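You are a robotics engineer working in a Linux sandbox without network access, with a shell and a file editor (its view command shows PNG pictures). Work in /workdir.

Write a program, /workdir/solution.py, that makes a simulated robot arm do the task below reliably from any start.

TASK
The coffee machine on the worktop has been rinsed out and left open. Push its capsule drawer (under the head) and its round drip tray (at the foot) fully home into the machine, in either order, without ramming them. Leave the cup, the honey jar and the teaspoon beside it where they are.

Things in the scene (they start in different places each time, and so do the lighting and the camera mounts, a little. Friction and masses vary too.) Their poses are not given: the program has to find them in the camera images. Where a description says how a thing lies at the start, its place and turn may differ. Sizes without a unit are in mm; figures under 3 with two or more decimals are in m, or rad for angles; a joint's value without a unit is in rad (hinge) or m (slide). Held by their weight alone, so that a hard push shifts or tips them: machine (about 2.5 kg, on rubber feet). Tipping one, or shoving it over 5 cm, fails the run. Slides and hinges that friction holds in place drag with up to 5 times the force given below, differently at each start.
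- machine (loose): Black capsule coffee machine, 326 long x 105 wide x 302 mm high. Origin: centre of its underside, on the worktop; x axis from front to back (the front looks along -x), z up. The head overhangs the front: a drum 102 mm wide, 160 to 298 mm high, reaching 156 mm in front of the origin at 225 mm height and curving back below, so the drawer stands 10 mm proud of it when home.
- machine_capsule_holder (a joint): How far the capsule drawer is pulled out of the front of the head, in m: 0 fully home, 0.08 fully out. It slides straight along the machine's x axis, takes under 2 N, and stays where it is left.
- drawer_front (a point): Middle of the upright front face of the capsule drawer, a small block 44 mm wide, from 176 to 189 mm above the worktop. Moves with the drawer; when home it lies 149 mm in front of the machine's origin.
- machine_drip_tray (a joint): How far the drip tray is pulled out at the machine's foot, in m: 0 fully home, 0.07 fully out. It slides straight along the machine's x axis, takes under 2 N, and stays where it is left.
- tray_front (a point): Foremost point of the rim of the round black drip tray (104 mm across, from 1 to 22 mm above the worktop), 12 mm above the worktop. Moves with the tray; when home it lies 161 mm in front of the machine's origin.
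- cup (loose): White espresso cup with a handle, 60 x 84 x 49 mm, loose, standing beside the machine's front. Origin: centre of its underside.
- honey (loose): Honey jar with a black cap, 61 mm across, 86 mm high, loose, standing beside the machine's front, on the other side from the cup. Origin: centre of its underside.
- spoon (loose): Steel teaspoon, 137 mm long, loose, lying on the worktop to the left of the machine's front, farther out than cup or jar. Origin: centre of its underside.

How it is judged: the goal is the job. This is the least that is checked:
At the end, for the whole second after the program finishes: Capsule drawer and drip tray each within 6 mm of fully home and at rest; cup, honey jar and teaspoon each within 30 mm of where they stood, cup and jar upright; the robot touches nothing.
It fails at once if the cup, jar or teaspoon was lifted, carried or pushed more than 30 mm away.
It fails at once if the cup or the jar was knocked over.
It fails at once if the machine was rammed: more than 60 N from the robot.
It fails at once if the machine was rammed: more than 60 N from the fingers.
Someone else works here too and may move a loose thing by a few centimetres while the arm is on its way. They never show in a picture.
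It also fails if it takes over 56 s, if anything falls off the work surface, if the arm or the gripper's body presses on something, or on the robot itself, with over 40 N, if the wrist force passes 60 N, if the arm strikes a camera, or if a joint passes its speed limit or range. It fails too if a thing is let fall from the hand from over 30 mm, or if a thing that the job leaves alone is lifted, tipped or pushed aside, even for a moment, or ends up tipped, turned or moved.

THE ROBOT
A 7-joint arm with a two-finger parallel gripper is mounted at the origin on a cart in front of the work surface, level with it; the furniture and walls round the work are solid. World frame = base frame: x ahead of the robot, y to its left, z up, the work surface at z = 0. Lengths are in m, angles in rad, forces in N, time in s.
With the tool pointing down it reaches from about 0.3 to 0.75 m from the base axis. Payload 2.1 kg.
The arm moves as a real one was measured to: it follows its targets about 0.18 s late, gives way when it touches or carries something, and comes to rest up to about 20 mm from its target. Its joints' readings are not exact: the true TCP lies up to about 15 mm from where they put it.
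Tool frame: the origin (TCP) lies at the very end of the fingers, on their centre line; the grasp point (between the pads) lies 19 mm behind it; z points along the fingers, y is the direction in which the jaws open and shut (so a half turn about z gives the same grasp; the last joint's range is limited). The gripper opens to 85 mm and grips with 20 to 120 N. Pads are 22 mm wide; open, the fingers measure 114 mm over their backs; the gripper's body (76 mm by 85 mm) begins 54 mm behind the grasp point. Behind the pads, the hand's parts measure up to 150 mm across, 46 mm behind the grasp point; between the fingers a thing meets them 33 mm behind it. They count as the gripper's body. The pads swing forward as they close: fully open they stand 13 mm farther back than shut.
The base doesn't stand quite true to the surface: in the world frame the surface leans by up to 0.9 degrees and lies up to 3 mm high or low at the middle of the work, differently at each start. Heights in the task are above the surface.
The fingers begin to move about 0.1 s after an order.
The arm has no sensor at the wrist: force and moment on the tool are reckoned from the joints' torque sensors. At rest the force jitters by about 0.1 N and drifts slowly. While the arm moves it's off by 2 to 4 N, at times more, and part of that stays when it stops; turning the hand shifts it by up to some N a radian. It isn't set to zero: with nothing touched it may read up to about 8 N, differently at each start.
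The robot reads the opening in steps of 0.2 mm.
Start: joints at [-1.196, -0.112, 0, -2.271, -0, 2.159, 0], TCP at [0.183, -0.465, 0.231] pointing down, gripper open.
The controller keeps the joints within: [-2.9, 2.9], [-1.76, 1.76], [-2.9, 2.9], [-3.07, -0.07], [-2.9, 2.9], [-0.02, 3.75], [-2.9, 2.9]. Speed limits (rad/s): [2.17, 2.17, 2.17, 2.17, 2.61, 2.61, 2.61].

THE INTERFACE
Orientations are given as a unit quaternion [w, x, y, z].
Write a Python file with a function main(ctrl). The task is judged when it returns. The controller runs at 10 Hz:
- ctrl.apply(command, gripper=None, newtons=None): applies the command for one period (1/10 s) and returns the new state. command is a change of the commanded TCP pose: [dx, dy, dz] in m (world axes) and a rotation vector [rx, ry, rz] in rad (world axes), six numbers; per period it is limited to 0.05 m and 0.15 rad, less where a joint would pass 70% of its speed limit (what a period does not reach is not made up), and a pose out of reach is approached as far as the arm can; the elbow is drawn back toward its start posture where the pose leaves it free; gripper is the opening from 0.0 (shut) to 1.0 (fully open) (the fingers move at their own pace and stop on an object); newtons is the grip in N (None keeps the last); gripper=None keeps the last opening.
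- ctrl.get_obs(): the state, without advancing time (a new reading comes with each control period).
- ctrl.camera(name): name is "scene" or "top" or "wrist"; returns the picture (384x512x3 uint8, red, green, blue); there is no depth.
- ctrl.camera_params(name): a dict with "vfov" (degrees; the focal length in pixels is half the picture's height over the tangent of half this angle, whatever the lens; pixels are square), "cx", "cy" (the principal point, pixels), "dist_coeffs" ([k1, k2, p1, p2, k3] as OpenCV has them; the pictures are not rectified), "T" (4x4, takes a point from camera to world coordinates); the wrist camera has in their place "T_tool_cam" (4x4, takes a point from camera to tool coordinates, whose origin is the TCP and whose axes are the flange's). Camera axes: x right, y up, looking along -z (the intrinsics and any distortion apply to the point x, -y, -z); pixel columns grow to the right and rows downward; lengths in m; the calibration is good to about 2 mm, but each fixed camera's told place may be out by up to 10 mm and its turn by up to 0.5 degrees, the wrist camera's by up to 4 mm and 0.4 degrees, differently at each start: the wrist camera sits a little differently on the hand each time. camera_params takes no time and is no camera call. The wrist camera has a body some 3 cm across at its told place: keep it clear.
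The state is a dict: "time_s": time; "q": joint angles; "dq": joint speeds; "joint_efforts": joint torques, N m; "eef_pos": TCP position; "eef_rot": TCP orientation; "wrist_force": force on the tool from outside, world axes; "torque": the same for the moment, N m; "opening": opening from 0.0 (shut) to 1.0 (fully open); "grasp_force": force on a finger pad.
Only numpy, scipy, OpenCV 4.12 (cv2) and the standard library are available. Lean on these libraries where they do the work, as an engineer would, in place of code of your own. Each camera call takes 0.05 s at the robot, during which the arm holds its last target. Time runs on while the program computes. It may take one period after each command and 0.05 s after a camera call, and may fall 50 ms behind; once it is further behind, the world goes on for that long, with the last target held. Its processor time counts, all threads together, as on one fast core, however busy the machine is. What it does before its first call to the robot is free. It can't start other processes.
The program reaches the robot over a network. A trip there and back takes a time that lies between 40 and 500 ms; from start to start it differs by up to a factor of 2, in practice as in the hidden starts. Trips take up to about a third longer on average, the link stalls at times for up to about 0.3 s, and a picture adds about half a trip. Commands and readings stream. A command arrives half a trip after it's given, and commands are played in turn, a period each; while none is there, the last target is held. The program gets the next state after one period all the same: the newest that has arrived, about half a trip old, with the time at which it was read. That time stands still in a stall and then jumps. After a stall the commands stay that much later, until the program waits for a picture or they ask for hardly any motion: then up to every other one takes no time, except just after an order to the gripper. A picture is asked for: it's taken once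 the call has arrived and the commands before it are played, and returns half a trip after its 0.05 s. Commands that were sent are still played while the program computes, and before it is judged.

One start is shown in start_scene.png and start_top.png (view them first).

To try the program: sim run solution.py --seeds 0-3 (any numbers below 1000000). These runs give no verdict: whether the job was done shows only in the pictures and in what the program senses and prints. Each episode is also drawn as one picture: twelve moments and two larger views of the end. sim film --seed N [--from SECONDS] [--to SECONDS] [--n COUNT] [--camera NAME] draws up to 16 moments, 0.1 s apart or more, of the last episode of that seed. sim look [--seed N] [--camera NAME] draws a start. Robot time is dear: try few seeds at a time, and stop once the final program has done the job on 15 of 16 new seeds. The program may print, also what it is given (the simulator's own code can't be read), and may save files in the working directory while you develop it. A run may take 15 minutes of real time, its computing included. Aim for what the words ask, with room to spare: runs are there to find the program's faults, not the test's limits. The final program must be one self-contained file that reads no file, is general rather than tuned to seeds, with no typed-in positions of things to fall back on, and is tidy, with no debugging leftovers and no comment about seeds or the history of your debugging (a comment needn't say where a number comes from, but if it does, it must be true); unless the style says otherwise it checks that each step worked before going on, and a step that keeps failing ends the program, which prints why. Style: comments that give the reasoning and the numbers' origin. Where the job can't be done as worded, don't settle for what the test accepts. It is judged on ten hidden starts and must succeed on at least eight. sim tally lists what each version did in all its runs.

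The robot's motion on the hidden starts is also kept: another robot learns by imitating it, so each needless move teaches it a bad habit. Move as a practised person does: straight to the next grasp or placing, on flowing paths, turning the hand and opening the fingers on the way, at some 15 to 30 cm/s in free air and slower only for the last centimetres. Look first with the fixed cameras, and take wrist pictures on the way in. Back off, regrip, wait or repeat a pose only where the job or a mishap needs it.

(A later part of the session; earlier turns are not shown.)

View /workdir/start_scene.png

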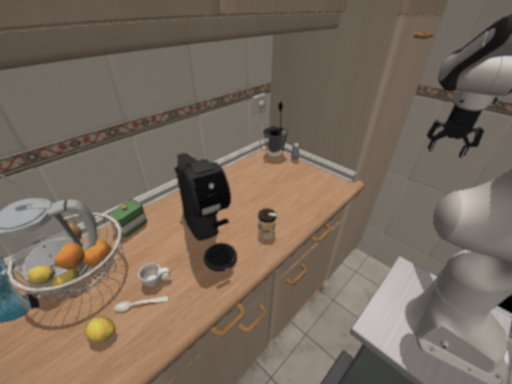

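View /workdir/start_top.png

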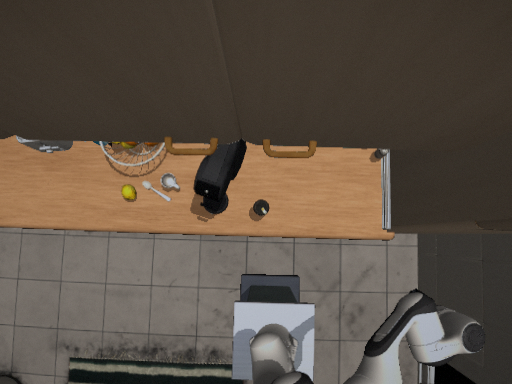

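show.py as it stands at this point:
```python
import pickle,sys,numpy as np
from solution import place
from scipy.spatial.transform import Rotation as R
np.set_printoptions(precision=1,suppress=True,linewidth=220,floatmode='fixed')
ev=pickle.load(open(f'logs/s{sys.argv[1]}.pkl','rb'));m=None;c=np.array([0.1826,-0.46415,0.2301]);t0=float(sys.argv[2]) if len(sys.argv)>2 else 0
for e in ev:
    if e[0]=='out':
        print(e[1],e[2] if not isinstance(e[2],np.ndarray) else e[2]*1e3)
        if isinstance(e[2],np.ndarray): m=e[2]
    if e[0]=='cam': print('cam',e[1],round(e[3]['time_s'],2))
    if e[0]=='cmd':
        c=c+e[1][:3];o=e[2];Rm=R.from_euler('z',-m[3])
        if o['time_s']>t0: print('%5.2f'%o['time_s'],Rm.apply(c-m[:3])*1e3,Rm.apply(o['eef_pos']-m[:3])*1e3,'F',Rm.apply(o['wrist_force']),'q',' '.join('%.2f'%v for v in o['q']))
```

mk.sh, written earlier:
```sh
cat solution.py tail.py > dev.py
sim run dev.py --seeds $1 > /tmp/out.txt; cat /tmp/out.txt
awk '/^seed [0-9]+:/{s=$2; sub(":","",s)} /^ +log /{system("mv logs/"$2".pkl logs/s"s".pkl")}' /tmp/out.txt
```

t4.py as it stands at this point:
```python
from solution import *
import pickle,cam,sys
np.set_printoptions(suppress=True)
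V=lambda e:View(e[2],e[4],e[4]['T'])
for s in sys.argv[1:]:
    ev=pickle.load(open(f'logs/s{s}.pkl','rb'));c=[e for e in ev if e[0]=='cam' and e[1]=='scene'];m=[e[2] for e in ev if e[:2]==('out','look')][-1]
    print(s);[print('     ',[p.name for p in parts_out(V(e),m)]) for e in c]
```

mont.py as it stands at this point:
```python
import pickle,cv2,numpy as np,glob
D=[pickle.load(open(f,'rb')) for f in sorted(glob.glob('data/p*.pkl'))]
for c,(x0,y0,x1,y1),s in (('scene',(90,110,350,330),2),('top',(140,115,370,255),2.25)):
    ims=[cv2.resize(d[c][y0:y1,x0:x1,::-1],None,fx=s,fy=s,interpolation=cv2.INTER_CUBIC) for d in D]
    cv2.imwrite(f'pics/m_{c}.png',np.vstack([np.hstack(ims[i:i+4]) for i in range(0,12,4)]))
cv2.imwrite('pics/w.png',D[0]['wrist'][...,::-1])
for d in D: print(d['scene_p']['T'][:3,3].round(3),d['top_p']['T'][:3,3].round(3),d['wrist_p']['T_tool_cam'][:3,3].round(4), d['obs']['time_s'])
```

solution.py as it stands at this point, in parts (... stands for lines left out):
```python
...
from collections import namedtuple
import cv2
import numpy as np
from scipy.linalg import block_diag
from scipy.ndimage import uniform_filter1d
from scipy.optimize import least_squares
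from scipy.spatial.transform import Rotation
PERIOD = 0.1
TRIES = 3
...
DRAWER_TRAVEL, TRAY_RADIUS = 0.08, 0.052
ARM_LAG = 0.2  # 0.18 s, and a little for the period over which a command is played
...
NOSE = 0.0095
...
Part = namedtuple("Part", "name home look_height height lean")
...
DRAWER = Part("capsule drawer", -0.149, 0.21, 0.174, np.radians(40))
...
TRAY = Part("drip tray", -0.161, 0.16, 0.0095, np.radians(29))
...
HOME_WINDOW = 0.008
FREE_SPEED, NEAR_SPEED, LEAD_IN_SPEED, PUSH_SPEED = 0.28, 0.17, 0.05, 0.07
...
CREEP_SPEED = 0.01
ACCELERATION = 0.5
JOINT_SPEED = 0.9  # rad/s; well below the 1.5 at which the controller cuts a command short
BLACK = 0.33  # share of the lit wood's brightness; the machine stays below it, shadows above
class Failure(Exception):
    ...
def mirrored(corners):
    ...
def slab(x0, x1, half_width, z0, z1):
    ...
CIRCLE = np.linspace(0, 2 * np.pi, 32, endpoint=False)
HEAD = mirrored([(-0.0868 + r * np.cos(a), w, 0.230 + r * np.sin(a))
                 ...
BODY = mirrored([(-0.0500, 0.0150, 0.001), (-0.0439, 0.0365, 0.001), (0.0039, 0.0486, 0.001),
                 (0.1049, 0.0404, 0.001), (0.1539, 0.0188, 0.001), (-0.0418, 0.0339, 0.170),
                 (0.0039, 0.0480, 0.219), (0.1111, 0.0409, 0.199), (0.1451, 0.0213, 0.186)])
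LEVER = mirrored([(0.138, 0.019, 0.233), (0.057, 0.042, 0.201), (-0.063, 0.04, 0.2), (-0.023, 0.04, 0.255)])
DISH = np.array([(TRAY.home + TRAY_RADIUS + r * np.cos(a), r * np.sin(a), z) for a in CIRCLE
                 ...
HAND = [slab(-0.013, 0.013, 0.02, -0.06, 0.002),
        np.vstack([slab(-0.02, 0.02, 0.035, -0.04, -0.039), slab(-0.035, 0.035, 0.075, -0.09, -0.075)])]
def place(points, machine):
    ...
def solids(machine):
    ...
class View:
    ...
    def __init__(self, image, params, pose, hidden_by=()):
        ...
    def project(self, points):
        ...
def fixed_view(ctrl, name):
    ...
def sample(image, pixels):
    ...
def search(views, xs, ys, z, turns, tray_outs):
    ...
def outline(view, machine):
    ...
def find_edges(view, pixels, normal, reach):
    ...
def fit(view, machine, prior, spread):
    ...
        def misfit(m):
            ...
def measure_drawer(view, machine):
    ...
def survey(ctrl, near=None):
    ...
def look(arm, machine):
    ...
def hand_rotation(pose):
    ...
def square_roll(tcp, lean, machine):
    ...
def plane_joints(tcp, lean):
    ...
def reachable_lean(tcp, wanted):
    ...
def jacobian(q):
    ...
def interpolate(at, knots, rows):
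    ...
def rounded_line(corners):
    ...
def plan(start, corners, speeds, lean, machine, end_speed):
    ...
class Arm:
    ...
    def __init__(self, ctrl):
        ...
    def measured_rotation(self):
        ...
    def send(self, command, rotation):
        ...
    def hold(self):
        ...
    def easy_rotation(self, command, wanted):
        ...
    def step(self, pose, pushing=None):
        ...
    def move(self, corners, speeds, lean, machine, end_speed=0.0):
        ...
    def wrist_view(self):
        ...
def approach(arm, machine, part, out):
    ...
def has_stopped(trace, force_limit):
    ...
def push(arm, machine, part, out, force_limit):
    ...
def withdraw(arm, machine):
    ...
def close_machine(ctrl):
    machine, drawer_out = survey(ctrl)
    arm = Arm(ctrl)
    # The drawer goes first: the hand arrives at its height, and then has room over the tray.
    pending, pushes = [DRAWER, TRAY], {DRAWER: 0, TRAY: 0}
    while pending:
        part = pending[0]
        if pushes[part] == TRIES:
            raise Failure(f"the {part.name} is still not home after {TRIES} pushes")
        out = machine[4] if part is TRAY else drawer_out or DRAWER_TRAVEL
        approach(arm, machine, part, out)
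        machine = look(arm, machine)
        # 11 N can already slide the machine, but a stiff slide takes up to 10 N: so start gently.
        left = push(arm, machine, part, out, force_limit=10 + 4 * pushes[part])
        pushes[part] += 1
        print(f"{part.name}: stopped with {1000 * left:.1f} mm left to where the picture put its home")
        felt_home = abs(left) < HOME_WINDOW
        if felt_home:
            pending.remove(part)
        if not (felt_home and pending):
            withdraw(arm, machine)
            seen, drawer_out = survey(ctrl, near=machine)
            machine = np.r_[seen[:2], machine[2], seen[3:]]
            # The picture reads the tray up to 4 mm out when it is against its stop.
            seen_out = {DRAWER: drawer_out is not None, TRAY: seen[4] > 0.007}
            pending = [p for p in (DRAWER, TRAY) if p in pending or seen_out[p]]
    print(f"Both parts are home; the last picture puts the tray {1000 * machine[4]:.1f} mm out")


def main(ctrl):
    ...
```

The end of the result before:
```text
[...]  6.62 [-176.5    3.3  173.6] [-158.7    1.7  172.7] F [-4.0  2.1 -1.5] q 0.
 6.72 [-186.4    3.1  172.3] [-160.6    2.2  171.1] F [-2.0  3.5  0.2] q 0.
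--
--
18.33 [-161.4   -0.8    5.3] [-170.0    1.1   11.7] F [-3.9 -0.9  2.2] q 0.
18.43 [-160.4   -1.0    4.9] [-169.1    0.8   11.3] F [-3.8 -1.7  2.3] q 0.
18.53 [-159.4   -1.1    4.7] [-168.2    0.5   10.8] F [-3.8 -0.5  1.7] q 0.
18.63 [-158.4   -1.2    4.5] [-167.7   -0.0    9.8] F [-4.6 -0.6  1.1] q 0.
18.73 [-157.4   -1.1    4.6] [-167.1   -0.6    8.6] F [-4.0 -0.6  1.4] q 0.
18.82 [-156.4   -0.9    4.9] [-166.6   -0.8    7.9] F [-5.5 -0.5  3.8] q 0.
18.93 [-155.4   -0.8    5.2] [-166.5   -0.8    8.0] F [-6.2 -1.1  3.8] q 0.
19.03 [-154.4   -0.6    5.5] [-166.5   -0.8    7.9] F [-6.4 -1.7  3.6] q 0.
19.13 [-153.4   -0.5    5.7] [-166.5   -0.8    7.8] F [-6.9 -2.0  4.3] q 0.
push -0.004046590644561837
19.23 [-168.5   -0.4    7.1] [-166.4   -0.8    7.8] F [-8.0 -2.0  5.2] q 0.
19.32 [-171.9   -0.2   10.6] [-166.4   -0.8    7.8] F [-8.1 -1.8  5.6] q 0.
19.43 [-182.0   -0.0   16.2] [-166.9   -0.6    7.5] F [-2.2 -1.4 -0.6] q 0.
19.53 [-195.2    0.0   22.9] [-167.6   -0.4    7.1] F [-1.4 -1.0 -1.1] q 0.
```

```bash
cd /workdir; sed -i "s|^# A stop is answered about 0.3 s late.*|# A stop is answered about 0.3 s late, and the arm's stiffness is up to 3 N/mm: some 10 N above the drag.|" solution.py; md5sum solution.py; sh mk.sh 100-107 | grep -v drawn
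cat > cmp.py <<'E'
import pickle,sys,numpy as np,cv2
ims=[]
for s in sys.argv[1:]:
    ev=pickle.load(open(f'logs/s{s}.pkl','rb'));c=[e[2] for e in ev if e[0]=='cam' and e[1]=='scene']
    for i in(c[0],c[-1]):
        i=cv2.resize((255*(i[115:330,100:350,::-1]/255)**.65).astype(np.uint8),None,fx=2,fy=2,interpolation=cv2.INTER_CUBIC);cv2.putText(i,s,(5,25),0,1,(0,0,255),2);ims.append(i)
cv2.imwrite('pics/w.png',np.vstack([np.hstack(ims[i:i+4]) for i in range(0,len(ims),4)]))
E
python3 cmp.py $(seq 100 107)
```

View /workdir/pics/w.png

```text
f2a8f07d16f44bb8d701682b7db4b1ea  solution.py
seed 100: ran (12.85 s, 0.17 s of it while the program computed)
  peaks (forces smoothed over 0.04 s; joint_speed as a share of its limit): {'wrist_N': 15.16, 'joint_speed': 0.39}
  printed:
       survey [0.7442, 0.1587, 0.0, 0.1365, 0.0448] 0.04600000000000001
       look [0.7461, 0.1685, 0.0103, 0.1503, 0.0406]
    capsule drawer: stopped with 1.6 mm left to where the picture put its home
       look [0.744, 0.1693, 0.0103, 0.1496, 0.0395]
    drip tray: stopped with -0.0 mm left to where the picture put its home
       survey [0.7437, 0.1591, -0.0001, 0.14, 0.0033] None
    Both parts are home; the last picture puts the tray 3.3 mm out
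    log 5880
seed 101: ran (13.24 s, 0.08 s of it while the program computed)
  peaks (forces smoothed over 0.04 s; joint_speed as a share of its limit): {'wrist_N': 17.76, 'joint_speed': 0.31}
  printed:
       survey [0.7552, -0.0301, -0.0002, -0.3562, 0.0405] 0.04600000000000001
       look [0.7599, -0.0366, 0.0136, -0.3329, 0.0383]
    capsule drawer: stopped with 4.7 mm left to where the picture put its home
       look [0.7591, -0.0372, 0.0129, -0.335, 0.0381]
    drip tray: stopped with -1.3 mm left to where the picture put its home
       survey [0.7571, -0.0312, -0.0002, -0.3538, 0.0031] None
    Both parts are home; the last picture puts the tray 3.1 mm out
    log 8261
seed 102: ran (12.91 s, 0.2 s of it while the program computed)
  peaks (forces smoothed over 0.04 s; joint_speed as a share of its limit): {'wrist_N': 16.14, 'joint_speed': 0.41}
  printed:
       survey [0.6247, -0.021, -0.0004, -0.2151, 0.0304] 0.038000000000000006
       look [0.6403, -0.032, 0.0012, -0.2022, 0.0305]
    capsule drawer: stopped with -0.1 mm left to where the picture put its home
       look [0.6403, -0.0325, 0.0016, -0.2112, 0.0308]
    drip tray: stopped with -0.1 mm left to where the picture put its home
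       survey [0.6251, -0.0212, -0.0003, -0.2159, -0.0016] None
    Both parts are home; the last picture puts the tray -1.6 mm out
    log 1310
seed 103: ran (12.4 s, 0.07 s of it while the program computed)
  peaks (forces smoothed over 0.04 s; joint_speed as a share of its limit): {'wrist_N': 9.44, 'joint_speed': 0.34}
  printed:
       survey [0.6927, -0.1196, -0.0004, -0.027, 0.0283] 0.05200000000000002
       look [0.7059, -0.1145, 0.0086, 0.0088, 0.0272]
    capsule drawer: stopped with 2.0 mm left to where the picture put its home
       look [0.7055, -0.1115, 0.0078, 0.015, 0.0271]
    drip tray: stopped with -1.1 mm left to where the picture put its home
       survey [0.6923, -0.1193, -0.0003, -0.0288, 0.0001] None
    Both parts are home; the last picture puts the tray 0.1 mm out
    log 4161
seed 104: ran (13.79 s, 0.07 s of it while the program computed)
  peaks (forces smoothed over 0.04 s; joint_speed as a share of its limit): {'wrist_N': 12.77, 'joint_speed': 0.47}
  printed:
       survey [0.6647, 0.2151, -0.0004, 0.0098, 0.0362] 0.04600000000000001
       look [0.6729, 0.2158, 0.0109, 0.0246, 0.0329]
    capsule drawer: stopped with 0.4 mm left to where the picture put its home
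       look [0.6709, 0.217, 0.0117, 0.0276, 0.0324]
    drip tray: stopped with -1.1 mm left to where the picture put its home
       survey [0.6658, 0.2144, -0.0005, 0.0118, 0.0009] None
    Both parts are home; the last picture puts the tray 0.9 mm out
    log 0375
seed 105: ran (14.26 s, 0.12 s of it while the program computed)
  peaks (forces smoothed over 0.04 s; joint_speed as a share of its limit): {'wrist_N': 13.3, 'joint_speed': 0.36}
  printed:
       survey [0.7155, 0.1304, 0.0001, -0.2478, 0.0434] 0.04000000000000001
       look [0.7186, 0.1465, 0.0144, -0.2306, 0.0404]
    capsule drawer: stopped with 0.6 mm left to where the picture put its home
       look [0.7164, 0.1468, 0.0134, -0.2338, 0.0401]
    drip tray: stopped with -1.3 mm left to where the picture put its home
       survey [0.7166, 0.1298, -0.0, -0.2485, 0.0048] None
    Both parts are home; the last picture puts the tray 4.8 mm out
    log 9372
seed 106: ran (14.42 s, 0.07 s of it while the program computed)
  peaks (forces smoothed over 0.04 s; joint_speed as a share of its limit): {'wrist_N': 19.01, 'joint_speed': 0.36}
  printed:
       survey [0.6486, -0.1538, 0.0001, -0.1863, 0.0363] 0.038000000000000006
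       look [0.6498, -0.1534, 0.0054, -0.1731, 0.0368]
    capsule drawer: stopped with -1.0 mm left to where the picture put its home
       look [0.6492, -0.151, 0.0067, -0.1637, 0.0368]
    drip tray: stopped with -4.5 mm left to where the picture put its home
       survey [0.6484, -0.154, 0.0, -0.1828, -0.0021] None
    Both parts are home; the last picture puts the tray -2.1 mm out
    log 4222
seed 107: ran (12.81 s, 0.07 s of it while the program computed)
  peaks (forces smoothed over 0.04 s; joint_speed as a share of its limit): {'wrist_N': 10.55, 'joint_speed': 0.37}
  printed:
       survey [0.6637, -0.0874, -0.0004, -0.1953, 0.0386] 0.025999999999999995
       look [0.6645, -0.0886, 0.0065, -0.1651, 0.0347]
    capsule drawer: stopped with 0.7 mm left to where the picture put its home
       look [0.6633, -0.0893, 0.0056, -0.1725, 0.0349]
    drip tray: stopped with -0.6 mm left to where the picture put its home
       survey [0.6638, -0.0873, -0.0003, -0.1975, 0.0023] None
    Both parts are home; the last picture puts the tray 2.3 mm out
    log 3448
8 run
```

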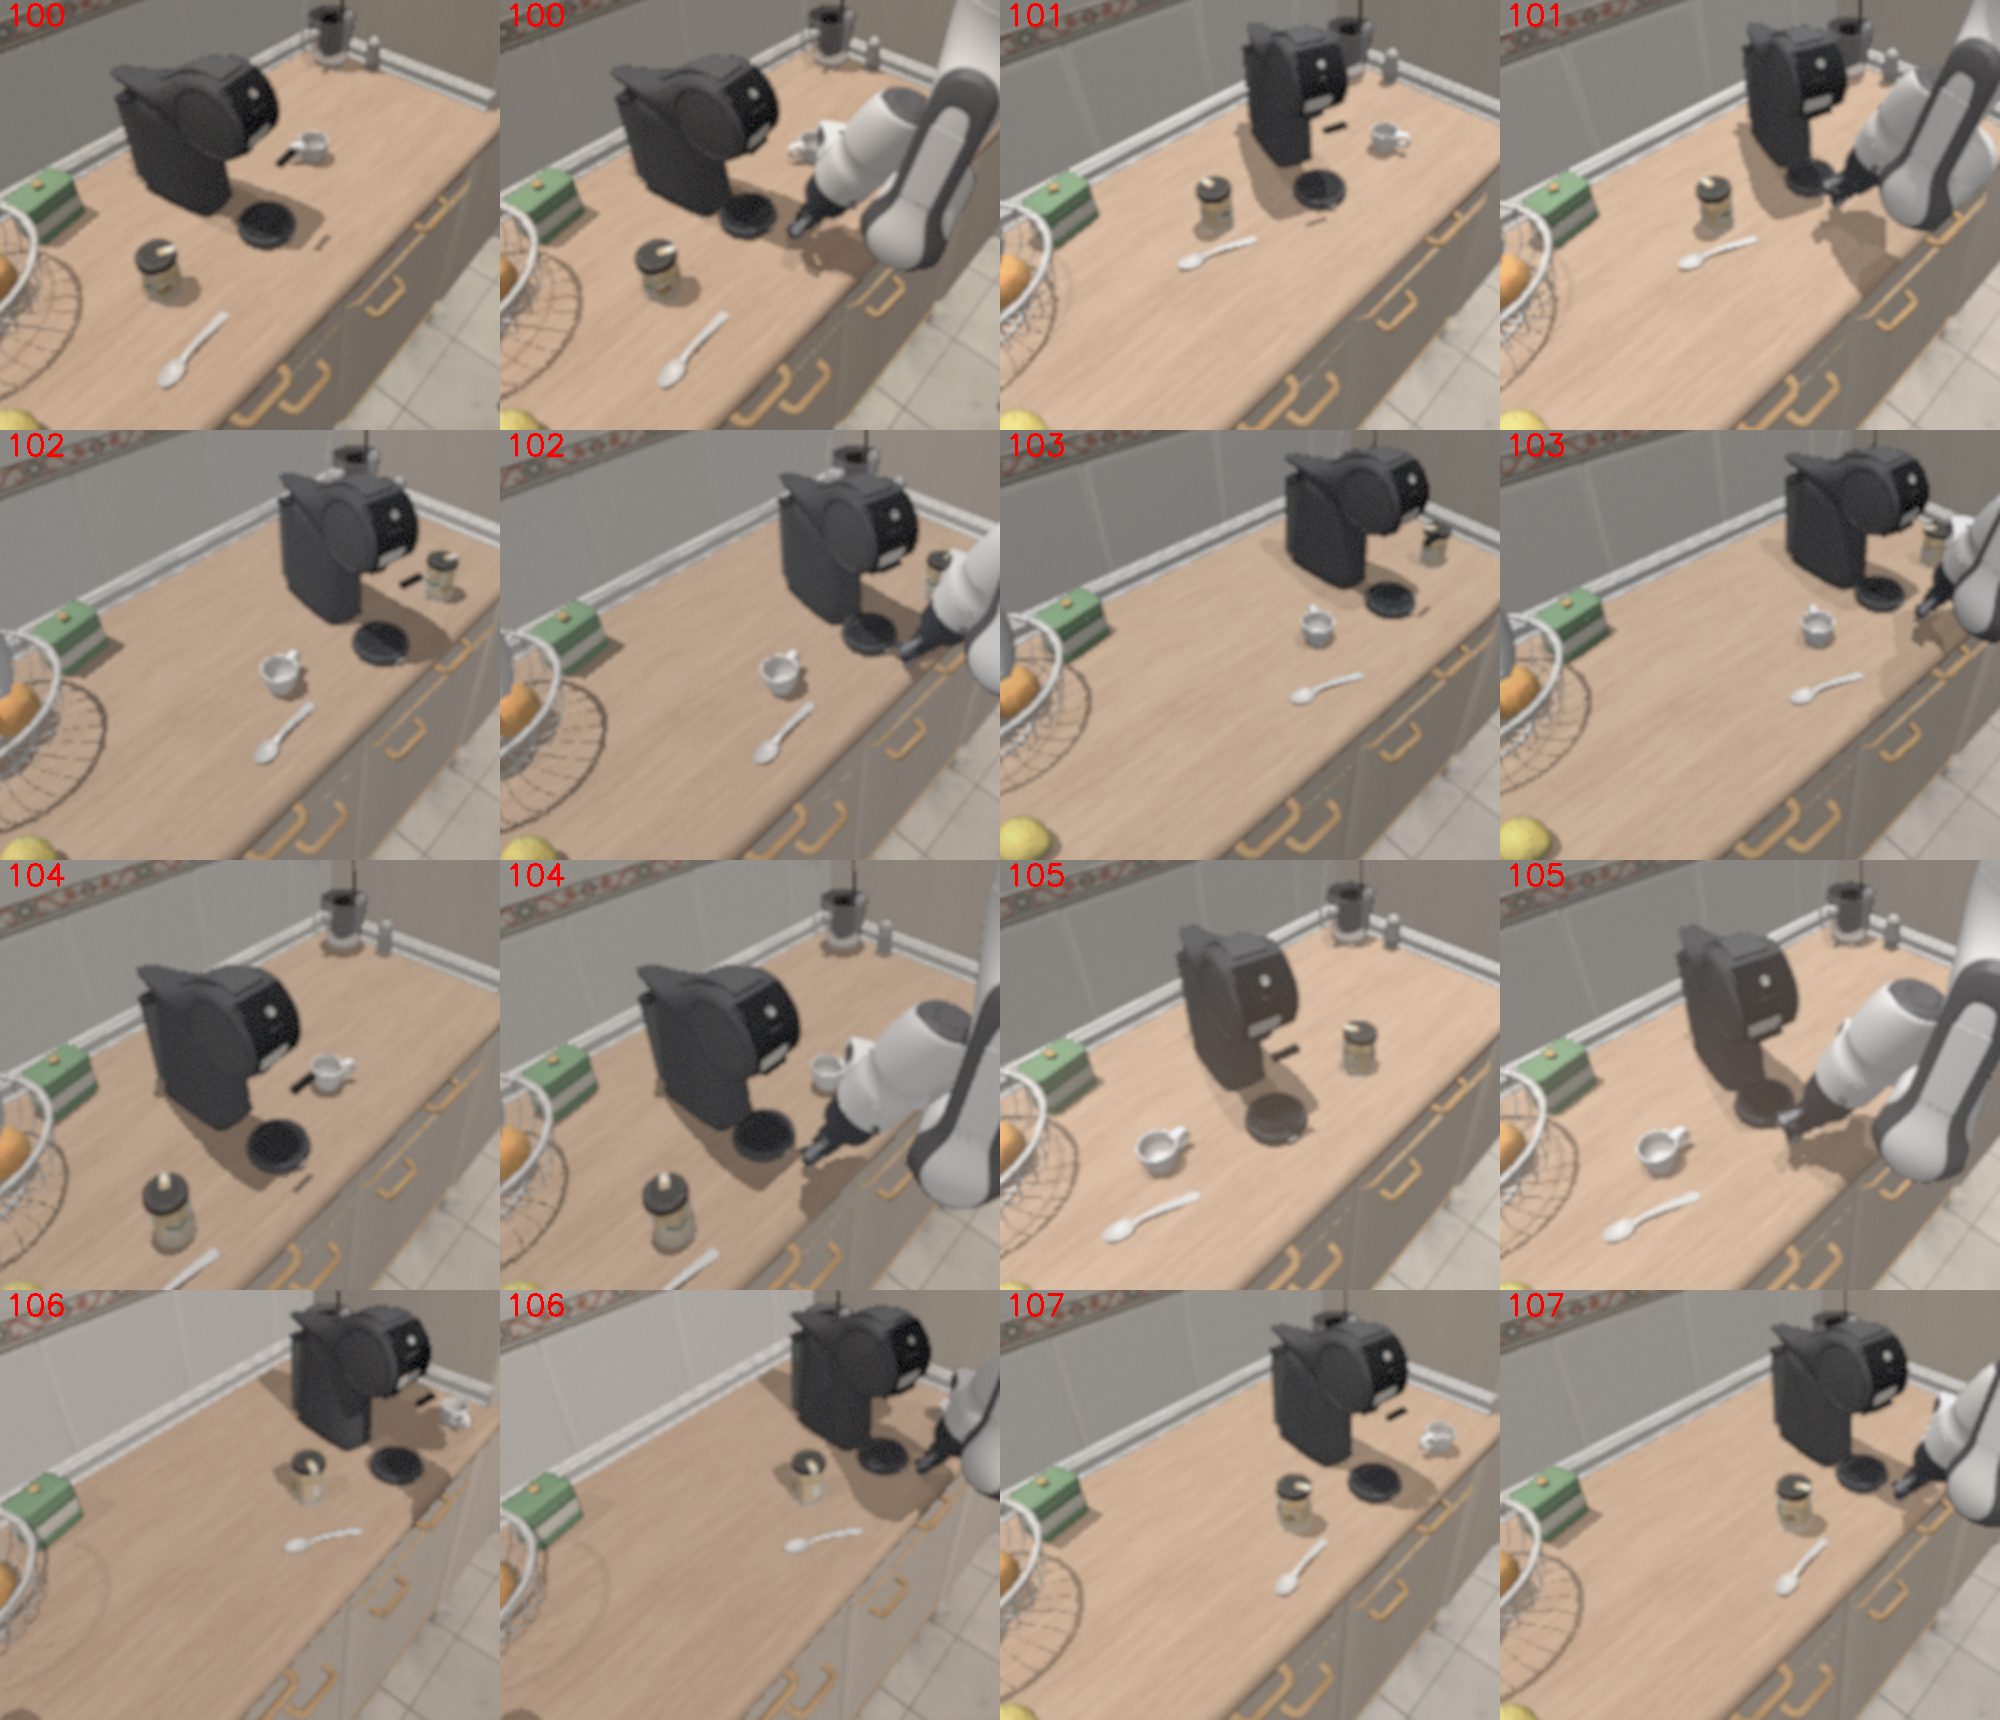

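```bash
cd /workdir; f(){ python3 show.py $1 0 | cut -c1-72 | grep -B$2 -A3 '^push'; }; echo 101; f 101 9 | head -14; echo 106; f 106 14; echo 105; f 105 8 | tail -12
```

```text
101
 4.94 [-171.8    3.1  175.2] [-210.7    1.3  174.2] F [ 0.5 -6.4 -1.3] q
 5.05 [-164.8    2.8  174.9] [-204.0    0.8  174.5] F [ 1.9 -6.3 -1.4] q
 5.15 [-158.7    3.1  174.7] [-197.4    0.5  174.7] F [ 2.5 -5.9 -2.3] q
 5.25 [-154.5    3.3  174.8] [-190.2    0.1  174.9] F [ 1.2 -4.6 -1.3] q
 5.35 [-151.5    3.1  174.7] [-182.6   -0.2  175.0] F [ 1.6 -5.1 -1.1] q
 5.45 [-149.4    2.9  174.5] [-175.3   -0.4  175.2] F [ 1.4 -5.9 -2.2] q
 5.55 [-147.9    3.2  174.3] [-168.9   -0.7  175.2] F [ 1.5 -4.9 -1.9] q
 5.64 [-146.9    3.4  174.1] [-164.2   -0.9  175.3] F [ 0.8 -4.6 -0.8] q
 5.75 [-145.9    3.5  173.9] [-163.2   -0.5  175.3] F [-10.4  -8.3   4.8
push 0.004697973400645233
 5.85 [-165.4    3.5  173.3] [-163.1   -0.4  175.2] F [-11.2  -8.1   6.1
 5.95 [-168.7    3.6  172.0] [-163.0   -0.2  175.2] F [-11.5  -8.4   6.1
 6.05 [-179.6    3.7  169.9] [-162.8    0.0  175.2] F [-11.8  -8.4   5.5
--
106
 4.42 [-167.7    4.2  173.9] [-193.8    3.7  179.0] F [-5.1 -2.8  0.0] q
 4.52 [-164.2    4.0  172.7] [-188.1    3.8  178.2] F [-5.0 -3.1  0.4] q
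 4.62 [-158.5    3.2  171.8] [-184.4    4.0  176.2] F [-5.9 -2.6 -0.0] q
 4.72 [-155.2    2.5  172.1] [-181.6    3.7  174.5] F [-4.9 -2.8  1.5] q
 4.82 [-152.6    2.3  172.9] [-179.3    3.5  174.3] F [-5.9 -1.8  1.1] q
 4.92 [-150.2    2.3  172.8] [-177.6    3.5  174.3] F [-4.8 -1.2 -0.1] q
 5.02 [-148.5    1.8  172.0] [-175.0    3.3  174.3] F [-4.7 -1.5  0.4] q
 5.12 [-147.3    1.0  171.9] [-171.2    3.2  174.4] F [-4.6 -1.5  0.2] q
 5.22 [-146.3    0.6  172.4] [-167.1    3.0  174.5] F [-5.9 -0.4 -0.3] q
 5.32 [-145.3    0.3  172.2] [-163.7    3.0  174.5] F [-6.6 -0.4  1.0] q
 5.42 [-144.3   -0.2  172.0] [-161.0    2.9  174.5] F [-5.3 -1.4  0.8] q
 5.52 [-143.3   -0.8  171.9] [-159.0    2.6  174.2] F [-4.8 -2.2  0.9] q
 5.62 [-142.3   -1.2  172.0] [-157.6    2.3  173.8] F [-8.9 -0.5  2.7] q
 5.72 [-141.3   -1.5  172.1] [-157.5    2.3  173.8] F [-12.9   0.0   5.0
push -0.00103595253335928
 5.82 [-159.8   -1.9  171.7] [-157.4    2.2  173.9] F [-15.0   0.7   5.9
 5.92 [-163.4   -2.3  170.6] [-157.3    2.2  173.9] F [-16.5   0.3   6.8
 6.02 [-174.1   -2.8  169.0] [-157.3    2.1  173.9] F [-18.0   0.6   7.8
--
10.93 [-159.4    1.9    8.4] [-172.3   -1.1    7.4] F [-2.9 -4.1 -1.4] q
11.03 [-158.4    2.0    8.7] [-171.5   -1.1    7.4] F [-3.3 -4.6 -2.1] q
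11.12 [-157.4    2.2    9.1] [-170.6   -1.1    7.5] F [-3.4 -3.7 -1.0] q
11.22 [-156.4    2.4    9.4] [-169.7   -1.1    7.6] F [-3.1 -4.7 -1.9] q
11.32 [-155.4    2.5    9.7] [-168.9   -1.0    7.6] F [-3.1 -4.5 -1.5] q
11.43 [-154.4    2.7   10.0] [-168.0   -1.0    7.6] F [-3.6 -3.4 -2.9] q
11.53 [-153.4    2.9   10.3] [-167.1   -1.0    7.7] F [-3.1 -3.8 -3.1] q
11.62 [-152.4    3.0   10.6] [-166.2   -1.0    7.8] F [-3.8 -3.2 -3.3] q
11.72 [-151.4    3.2   10.9] [-166.2   -1.0    7.6] F [-4.2 -3.6 -2.3] q
11.82 [-150.4    3.4   11.2] [-166.2   -1.0    7.6] F [-4.5 -3.4 -1.9] q
11.93 [-149.4    3.5   11.5] [-166.1   -1.0    7.6] F [-4.8 -3.5 -1.8] q
12.03 [-148.4    3.7   11.8] [-166.1   -1.0    7.6] F [-5.5 -3.5 -1.6] q
12.12 [-147.4    3.8   12.1] [-166.0   -0.9    7.6] F [-5.7 -3.6 -0.6] q
12.16 [-146.4    4.0   12.4] [-166.0   -0.9    7.5] F [-6.2 -3.7  0.0] q
push -0.004490880689902749
12.32 [-168.1    4.1   13.7] [-165.9   -0.9    7.4] F [-8.3 -3.6  0.8] q
12.43 [-170.5    4.2   17.1] [-166.0   -1.0    7.3] F [-8.0 -2.8  1.3] q
12.53 [-180.6    4.5   22.9] [-166.7   -0.7    7.0] F [-1.5 -3.0 -1.8] q
105
11.11 [-158.3    2.1    5.5] [-170.0    1.4   11.0] F [-7.5 -2.7  3.1] q
11.12 [-157.3    1.8    5.2] [-169.9    1.4   11.0] F [-7.4 -2.6  2.8] q
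11.12 [-156.3    1.6    5.0] [-169.9    1.4   11.0] F [-7.4 -2.6  2.8] q
11.41 [-156.3    1.6    5.0] [-169.3    1.4   10.8] F [-9.2 -2.8  4.9] q
11.51 [-155.3    1.5    4.8] [-169.2    1.4   10.8] F [-9.2 -3.0  4.9] q
11.61 [-154.3    1.1    4.5] [-169.2    1.4   10.8] F [-9.4 -2.6  5.4] q
11.71 [-153.3    0.9    4.2] [-169.2    1.4   10.8] F [-9.9 -2.8  5.8] q
11.81 [-152.3    0.7    4.1] [-169.2    1.4   10.8] F [-10.4  -2.8   5.7
push -0.0013155875009389917
11.91 [-171.2    0.5    4.9] [-169.1    1.4   10.7] F [-10.6  -2.7   5.5
12.01 [-173.9    0.2    7.7] [-169.1    1.4   10.7] F [-11.3  -2.2   6.2
12.11 [-184.1   -0.1   12.7] [-169.1    1.4   10.6] F [-11.8  -2.3   6.2
```

```bash
cd /workdir; sed -i "s|reads the tray up to 4 mm out|reads the tray up to 5 mm out|; s|^# The pictures place home to within about 4 mm.*|# The pictures place home to within about 5 mm; a stop felt this near to it is the end stop.|" solution.py; sim run solution.py --seeds 108-115 > /tmp/o; grep -v drawn /tmp/o; python3 - <<'E'
import cv2,glob,numpy as np
ims=[]
for s in range(108,116):
    f=sorted(glob.glob(f'pics/film_*_{s}.png'))[-1];i=cv2.imread(f)
    a=[cv2.resize(x,(400,340),interpolation=cv2.INTER_CUBIC) for x in(i[60:196,60:220],i[510:646,960:1120],i[820:990,790:990])]
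    r=(255*(np.hstack(a)/255)**.7).astype(np.uint8);cv2.putText(r,str(s),(5,25),0,1,(0,0,255),2);ims.append(r)
cv2.imwrite('pics/w.png',np.vstack([np.hstack(ims[i:i+2]) for i in range(0,8,2)]))
E
```

View /workdir/pics/w.png

```text
seed 108: ran (12.53 s, 0.05 s of it while the program computed)
  peaks (forces smoothed over 0.04 s; joint_speed as a share of its limit): {'wrist_N': 14.31, 'joint_speed': 0.42}
  printed:
    capsule drawer: stopped with 7.0 mm left to where the picture put its home
    drip tray: stopped with 3.1 mm left to where the picture put its home
    Both parts are home; the last picture puts the tray 0.3 mm out
seed 109: ran (13.0 s, 0.12 s of it while the program computed)
  peaks (forces smoothed over 0.04 s; joint_speed as a share of its limit): {'wrist_N': 19.23, 'joint_speed': 0.35}
  printed:
    capsule drawer: stopped with 1.2 mm left to where the picture put its home
    drip tray: stopped with -2.5 mm left to where the picture put its home
    Both parts are home; the last picture puts the tray 4.3 mm out
seed 110: ran (13.31 s)
  peaks (forces smoothed over 0.04 s; joint_speed as a share of its limit): {'wrist_N': 17.69, 'joint_speed': 0.49}
  printed:
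    capsule drawer: stopped with 3.1 mm left to where the picture put its home
    drip tray: stopped with -0.0 mm left to where the picture put its home
    Both parts are home; the last picture puts the tray -2.1 mm out
seed 111: ran (13.03 s, 0.07 s of it while the program computed)
  peaks (forces smoothed over 0.04 s; joint_speed as a share of its limit): {'wrist_N': 14.49, 'joint_speed': 0.38}
  printed:
    capsule drawer: stopped with -0.0 mm left to where the picture put its home
    drip tray: stopped with -2.7 mm left to where the picture put its home
    Both parts are home; the last picture puts the tray -0.1 mm out
seed 112: ran (13.17 s)
  peaks (forces smoothed over 0.04 s; joint_speed as a share of its limit): {'wrist_N': 14.55, 'joint_speed': 0.36}
  printed:
    capsule drawer: stopped with 4.9 mm left to where the picture put its home
    drip tray: stopped with -0.2 mm left to where the picture put its home
    Both parts are home; the last picture puts the tray 2.5 mm out
seed 113: ran (13.42 s, 0.05 s of it while the program computed)
  peaks (forces smoothed over 0.04 s; joint_speed as a share of its limit): {'wrist_N': 10.03, 'joint_speed': 0.31}
  printed:
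    capsule drawer: stopped with -2.1 mm left to where the picture put its home
    drip tray: stopped with -4.6 mm left to where the picture put its home
    Both parts are home; the last picture puts the tray 1.3 mm out
seed 114: ran (11.98 s)
  peaks (forces smoothed over 0.04 s; joint_speed as a share of its limit): {'wrist_N': 14.75, 'joint_speed': 0.36}
  printed:
    capsule drawer: stopped with 4.8 mm left to where the picture put its home
    drip tray: stopped with 1.0 mm left to where the picture put its home
    Both parts are home; the last picture puts the tray 1.7 mm out
seed 115: ran (18.94 s, 0.05 s of it while the program computed)
  peaks (forces smoothed over 0.04 s; joint_speed as a share of its limit): {'wrist_N': 9.52, 'joint_speed': 0.36}
  printed:
    capsule drawer: stopped with 0.6 mm left to where the picture put its home
    drip tray: stopped with 3.9 mm left to where the picture put its home
    drip tray: stopped with 1.5 mm left to where the picture put its home
    Both parts are home; the last picture puts the tray 2.4 mm out
8 run
```

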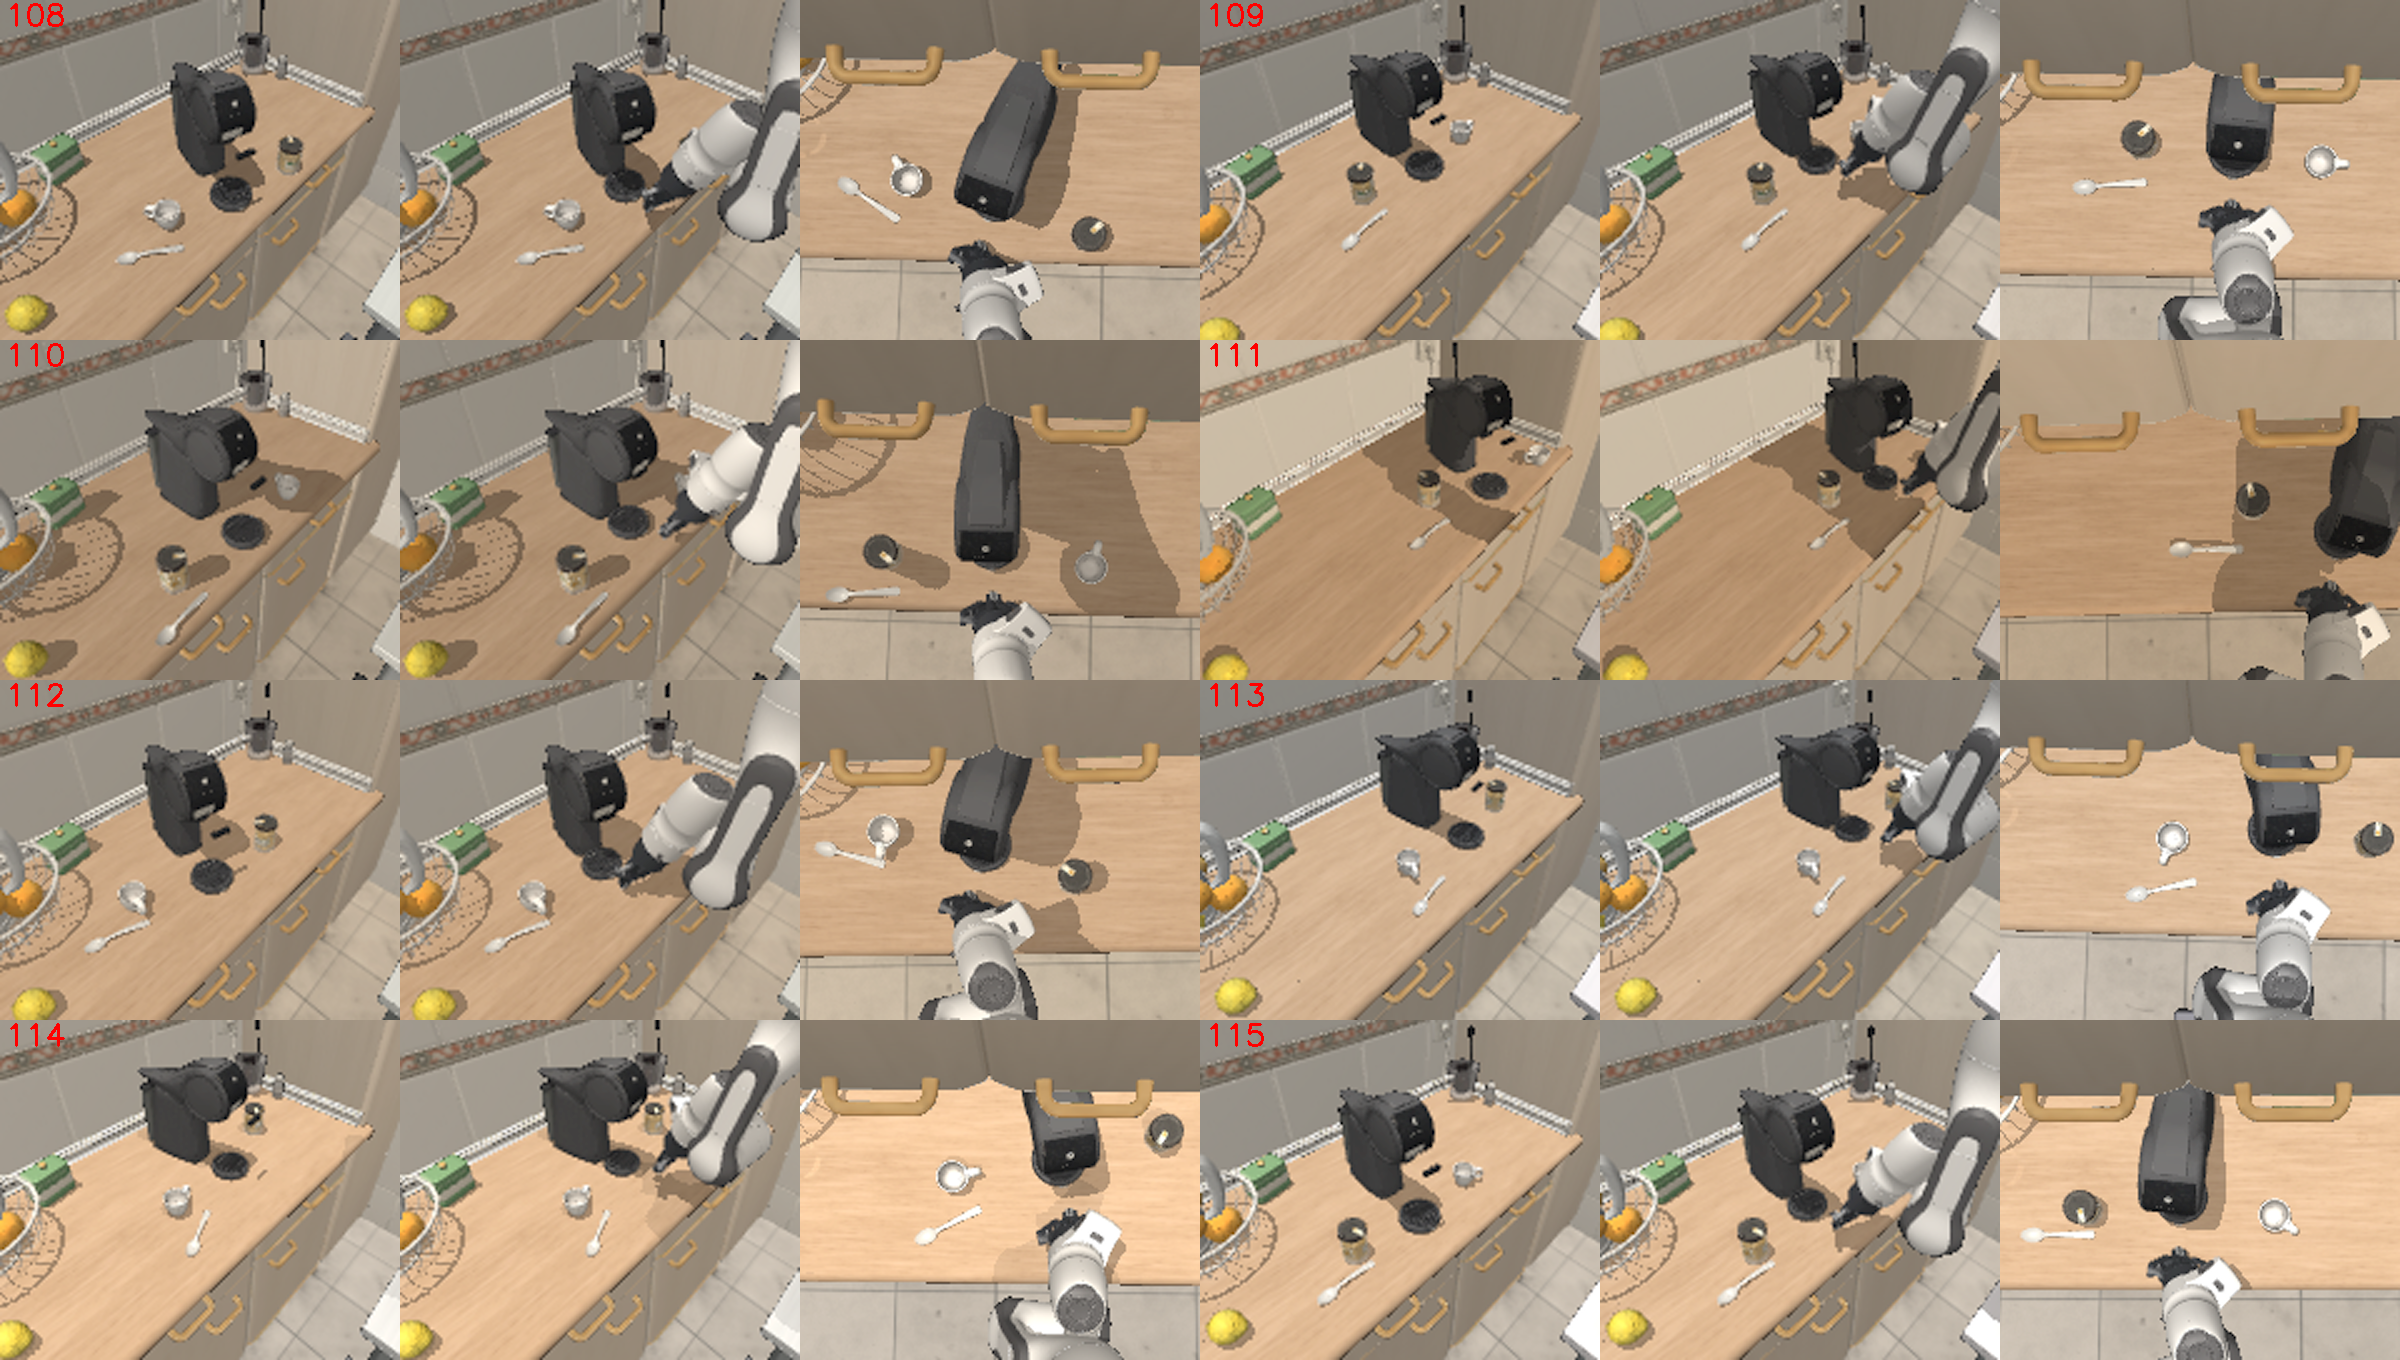

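```bash
cd /workdir; sh mk.sh 108,115 | grep -v drawn; f(){ python3 show.py $1 0 | cut -c1-72 | grep -B$2 -A3 '^push'; }; f 108 10 | head -15; echo 115; f 115 16
```

```text
seed 108: ran (12.6 s, 0.11 s of it while the program computed)
  peaks (forces smoothed over 0.04 s; joint_speed as a share of its limit): {'wrist_N': 14.43, 'joint_speed': 0.41}
  printed:
       survey [0.6308, 0.0914, -0.0001, -0.3308, 0.0342] 0.048000000000000015
       look [0.6501, 0.0938, 0.0095, -0.3344, 0.0339]
    capsule drawer: stopped with 7.1 mm left to where the picture put its home
       look [0.6491, 0.0976, 0.0097, -0.3225, 0.0329]
    drip tray: stopped with 3.0 mm left to where the picture put its home
       survey [0.631, 0.0913, -0.0001, -0.3305, 0.0011] None
    Both parts are home; the last picture puts the tray 1.1 mm out
    log 8681
seed 115: ran (18.89 s, 0.06 s of it while the program computed)
  peaks (forces smoothed over 0.04 s; joint_speed as a share of its limit): {'wrist_N': 11.65, 'joint_speed': 0.36}
  printed:
       survey [0.7002, 0.1409, -0.0005, -0.0744, 0.0535] 0.048000000000000015
       look [0.7015, 0.1532, 0.002, -0.0736, 0.0505]
    capsule drawer: stopped with 0.8 mm left to where the picture put its home
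       look [0.6996, 0.155, 0.0011, -0.0721, 0.0501]
    drip tray: stopped with 5.1 mm left to where the picture put its home
       survey [0.7012, 0.1404, -0.0004, -0.0743, 0.0091] None
       look [0.7028, 0.1563, 0.0007, -0.0642, 0.0076]
    drip tray: stopped with 3.0 mm left to where the picture put its home
       survey [0.7011, 0.1405, -0.0005, -0.0744, 0.0028] None
    Both parts are home; the last picture puts the tray 2.8 mm out
    log 4429
2 run
 5.14 [-188.6    7.7  172.7] [-212.1    1.3  174.8] F [-1.9  1.5 -1.6] q
 5.24 [-181.6    7.5  172.7] [-206.8    1.5  173.1] F [-1.5  3.7 -2.5] q
 5.34 [-174.6    7.3  173.2] [-200.4    1.6  172.1] F [-0.6  1.8 -1.1] q
 5.44 [-167.7    7.0  173.7] [-193.3    1.6  172.2] F [-1.0  1.0 -3.3] q
 5.54 [-162.9    6.8  173.8] [-186.7    1.5  172.4] F [-0.9 -0.2 -2.4] q
 5.64 [-159.5    6.7  173.8] [-180.3    1.4  172.5] F [-1.0  0.9 -3.0] q
 5.74 [-157.0    6.5  174.0] [-174.5    1.3  172.6] F [-0.9  2.1 -2.5] q
 5.84 [-155.6    6.4  174.3] [-169.6    1.2  172.7] F [-0.8  0.9 -2.3] q
 5.94 [-154.6    6.2  174.5] [-166.0    1.2  172.8] F [-1.7  1.2 -1.7] q
 6.04 [-153.6    6.0  174.6] [-165.6    1.9  172.8] F [-8.4 -2.1  0.6] q
push 0.007103060320961224
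 6.14 [-167.8    5.5  174.5] [-165.5    1.9  172.7] F [-10.9  -3.3   1.9
 6.24 [-170.3    5.1  173.7] [-165.7    2.1  172.4] F [-9.4 -3.1  3.6] q
 6.34 [-180.9    4.6  172.3] [-166.6    2.7  172.0] F [ 0.6  1.2 -3.8] q
--
115
 5.08 [-198.7    4.6  176.2] [-225.2   -0.7  172.5] F [-1.6 -0.6 -1.7] q
 5.18 [-191.7    4.6  176.5] [-218.0   -0.6  173.3] F [-1.6  0.9 -3.3] q
 5.28 [-184.7    4.6  176.3] [-212.0   -0.7  173.9] F [-2.1 -0.2 -3.4] q
 5.38 [-177.7    4.8  176.1] [-206.6   -0.7  173.9] F [-2.9  0.0 -2.8] q
 5.48 [-170.7    4.9  176.2] [-200.6   -0.9  173.9] F [-3.3 -0.5 -2.5] q
 5.58 [-164.7    5.1  176.3] [-194.0   -1.0  173.9] F [-3.8 -0.2 -2.8] q
 5.67 [-160.3    5.2  176.4] [-187.5   -1.1  173.9] F [-3.8 -1.1 -1.8] q
 5.78 [-157.3    5.3  176.3] [-180.0   -1.3  174.0] F [-3.9 -1.7 -2.9] q
 5.88 [-155.4    5.5  176.3] [-173.8   -1.5  174.0] F [-3.4 -0.7 -0.9] q
 5.98 [-154.4    5.8  176.3] [-168.8   -1.8  174.0] F [-4.5 -1.2 -1.6] q
 6.08 [-153.4    6.1  176.3] [-165.0   -2.0  174.0] F [-2.1 -1.4 -0.6] q
 6.18 [-152.4    6.5  176.3] [-162.4   -2.2  174.0] F [-1.3 -1.4 -1.5] q
 6.28 [-151.4    6.9  176.3] [-160.8   -2.1  174.0] F [-1.7 -1.7 -0.7] q
 6.38 [-150.4    7.2  176.3] [-159.8   -2.1  174.1] F [-1.4 -1.3 -2.1] q
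 6.48 [-149.4    7.6  176.3] [-159.4   -1.9  173.9] F [-5.0 -1.3 -0.5] q
 6.58 [-148.4    7.8  176.3] [-159.3   -1.8  173.9] F [-5.3 -2.6  0.3] q
push 0.0007636592378389151
 6.68 [-161.8    8.1  176.0] [-159.1   -1.7  173.8] F [-7.3 -2.3  0.4] q
 6.78 [-167.2    8.4  175.1] [-158.9   -1.6  173.8] F [-8.6 -2.4  0.8] q
 6.88 [-179.6    8.8  173.4] [-159.7   -0.8  173.3] F [-1.5 -1.2 -2.5] q
--
 9.57 [-222.8    3.9    9.9] [-250.0    2.6   14.4] F [-1.7  0.7 -2.4] q
 9.68 [-217.6    3.8    9.5] [-241.4    1.2   11.6] F [-2.7  0.9 -0.4] q
 9.78 [-210.6    3.8    9.3] [-234.1    0.2   11.1] F [-0.9 -0.6 -1.6] q
 9.88 [-203.6    3.9    9.1] [-227.9   -0.2   11.2] F [-2.2 -1.9 -2.1] q
 9.97 [-196.6    3.9    8.8] [-222.0   -0.1   11.4] F [-2.2 -0.1 -0.7] q
10.07 [-189.6    3.9    8.4] [-216.9   -0.0   11.4] F [-3.3  0.4 -0.8] q
10.17 [-182.6    3.9    8.2] [-211.0   -0.2   11.4] F [-2.2 -0.6 -1.0] q
10.28 [-176.8    3.9    7.9] [-204.0   -0.4   11.3] F [-3.1 -0.8 -1.1] q
10.38 [-172.7    4.1    7.6] [-196.9   -0.7   11.4] F [-3.6 -0.3 -0.7] q
10.47 [-169.8    4.2    7.3] [-189.9   -0.9   11.4] F [-2.5 -1.5 -0.7] q
10.57 [-168.0    4.4    7.0] [-184.5   -1.0   11.4] F [-3.0 -0.1  0.3] q
10.67 [-167.0    4.5    6.8] [-180.0   -0.8   11.0] F [-1.6 -0.5 -0.9] q
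10.78 [-166.0    4.6    6.5] [-176.9   -0.3   10.4] F [-2.9 -1.6  1.0] q
10.88 [-165.0    4.6    6.4] [-175.6    0.0    9.9] F [-6.0 -1.4  3.3] q
10.97 [-164.0    4.6    6.4] [-175.6    0.0    9.8] F [-6.5 -2.6  4.6] q
11.07 [-163.0    4.6    6.4] [-175.6    0.0    9.8] F [-7.7 -2.2  5.4] q
push 0.005083141286120391
11.18 [-177.6    4.6    7.4] [-175.6    0.0    9.7] F [-8.2 -3.0  6.7] q
11.27 [-182.3    4.6   10.4] [-175.6    0.1    9.7] F [-9.4 -3.7  7.7] q
11.38 [-192.5    4.5   15.6] [-175.9    0.1    9.5] F [-6.0 -4.4  6.7] q
--
15.15 [-178.0    3.9   11.0] [-200.6    1.1   15.2] F [-1.5 -0.3 -0.9] q
15.26 [-174.7    3.6   10.5] [-193.8    1.8   14.1] F [-0.5 -1.0 -2.7] q
15.36 [-173.2    3.3    9.9] [-188.4    2.1   13.5] F [-0.4  1.4 -0.4] q
15.46 [-171.1    2.9    9.3] [-183.9    2.2   13.1] F [-0.2 -0.5 -1.2] q
15.56 [-170.0    2.5    8.7] [-180.7    2.3   12.6] F [-0.5  0.1  0.3] q
15.66 [-169.0    2.1    8.2] [-178.7    2.2   11.9] F [-2.4  0.6  0.4] q
15.76 [-168.0    1.7    7.9] [-177.9    2.2   11.5] F [-2.6  0.6  1.2] q
15.86 [-167.0    1.3    7.5] [-177.3    2.2   11.5] F [-2.4  0.1  1.9] q
15.96 [-166.0    1.0    7.2] [-176.6    2.1   11.4] F [-2.5  1.1  1.4] q
16.05 [-165.0    0.6    6.9] [-175.9    2.0   11.2] F [-2.7  0.4 -0.0] q
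16.15 [-164.0    0.2    6.6] [-175.0    2.0   11.0] F [-3.1  0.2  0.4] q
16.25 [-163.0   -0.1    6.3] [-174.1    1.9   10.7] F [-3.3  1.2 -0.2] q
16.36 [-162.0   -0.4    6.2] [-173.6    1.9   10.5] F [-4.1  1.7  1.5] q
16.46 [-161.0   -0.8    6.0] [-173.6    1.9   10.4] F [-4.1  1.9  2.4] q
16.55 [-160.0   -1.1    5.9] [-173.5    1.8   10.4] F [-5.0  1.8  3.1] q
16.66 [-159.0   -1.4    5.7] [-173.5    1.8   10.3] F [-6.6  1.6  4.2] q
push 0.002997672349685676
16.76 [-175.5   -1.7    6.6] [-173.5    1.8   10.2] F [-7.3  1.3  4.7] q
16.86 [-179.4   -2.0    9.6] [-173.5    1.8   10.2] F [-7.1  1.1  5.4] q
16.96 [-189.6   -2.4   14.6] [-173.9    2.0   10.0] F [-3.4  0.5  4.9] q
```

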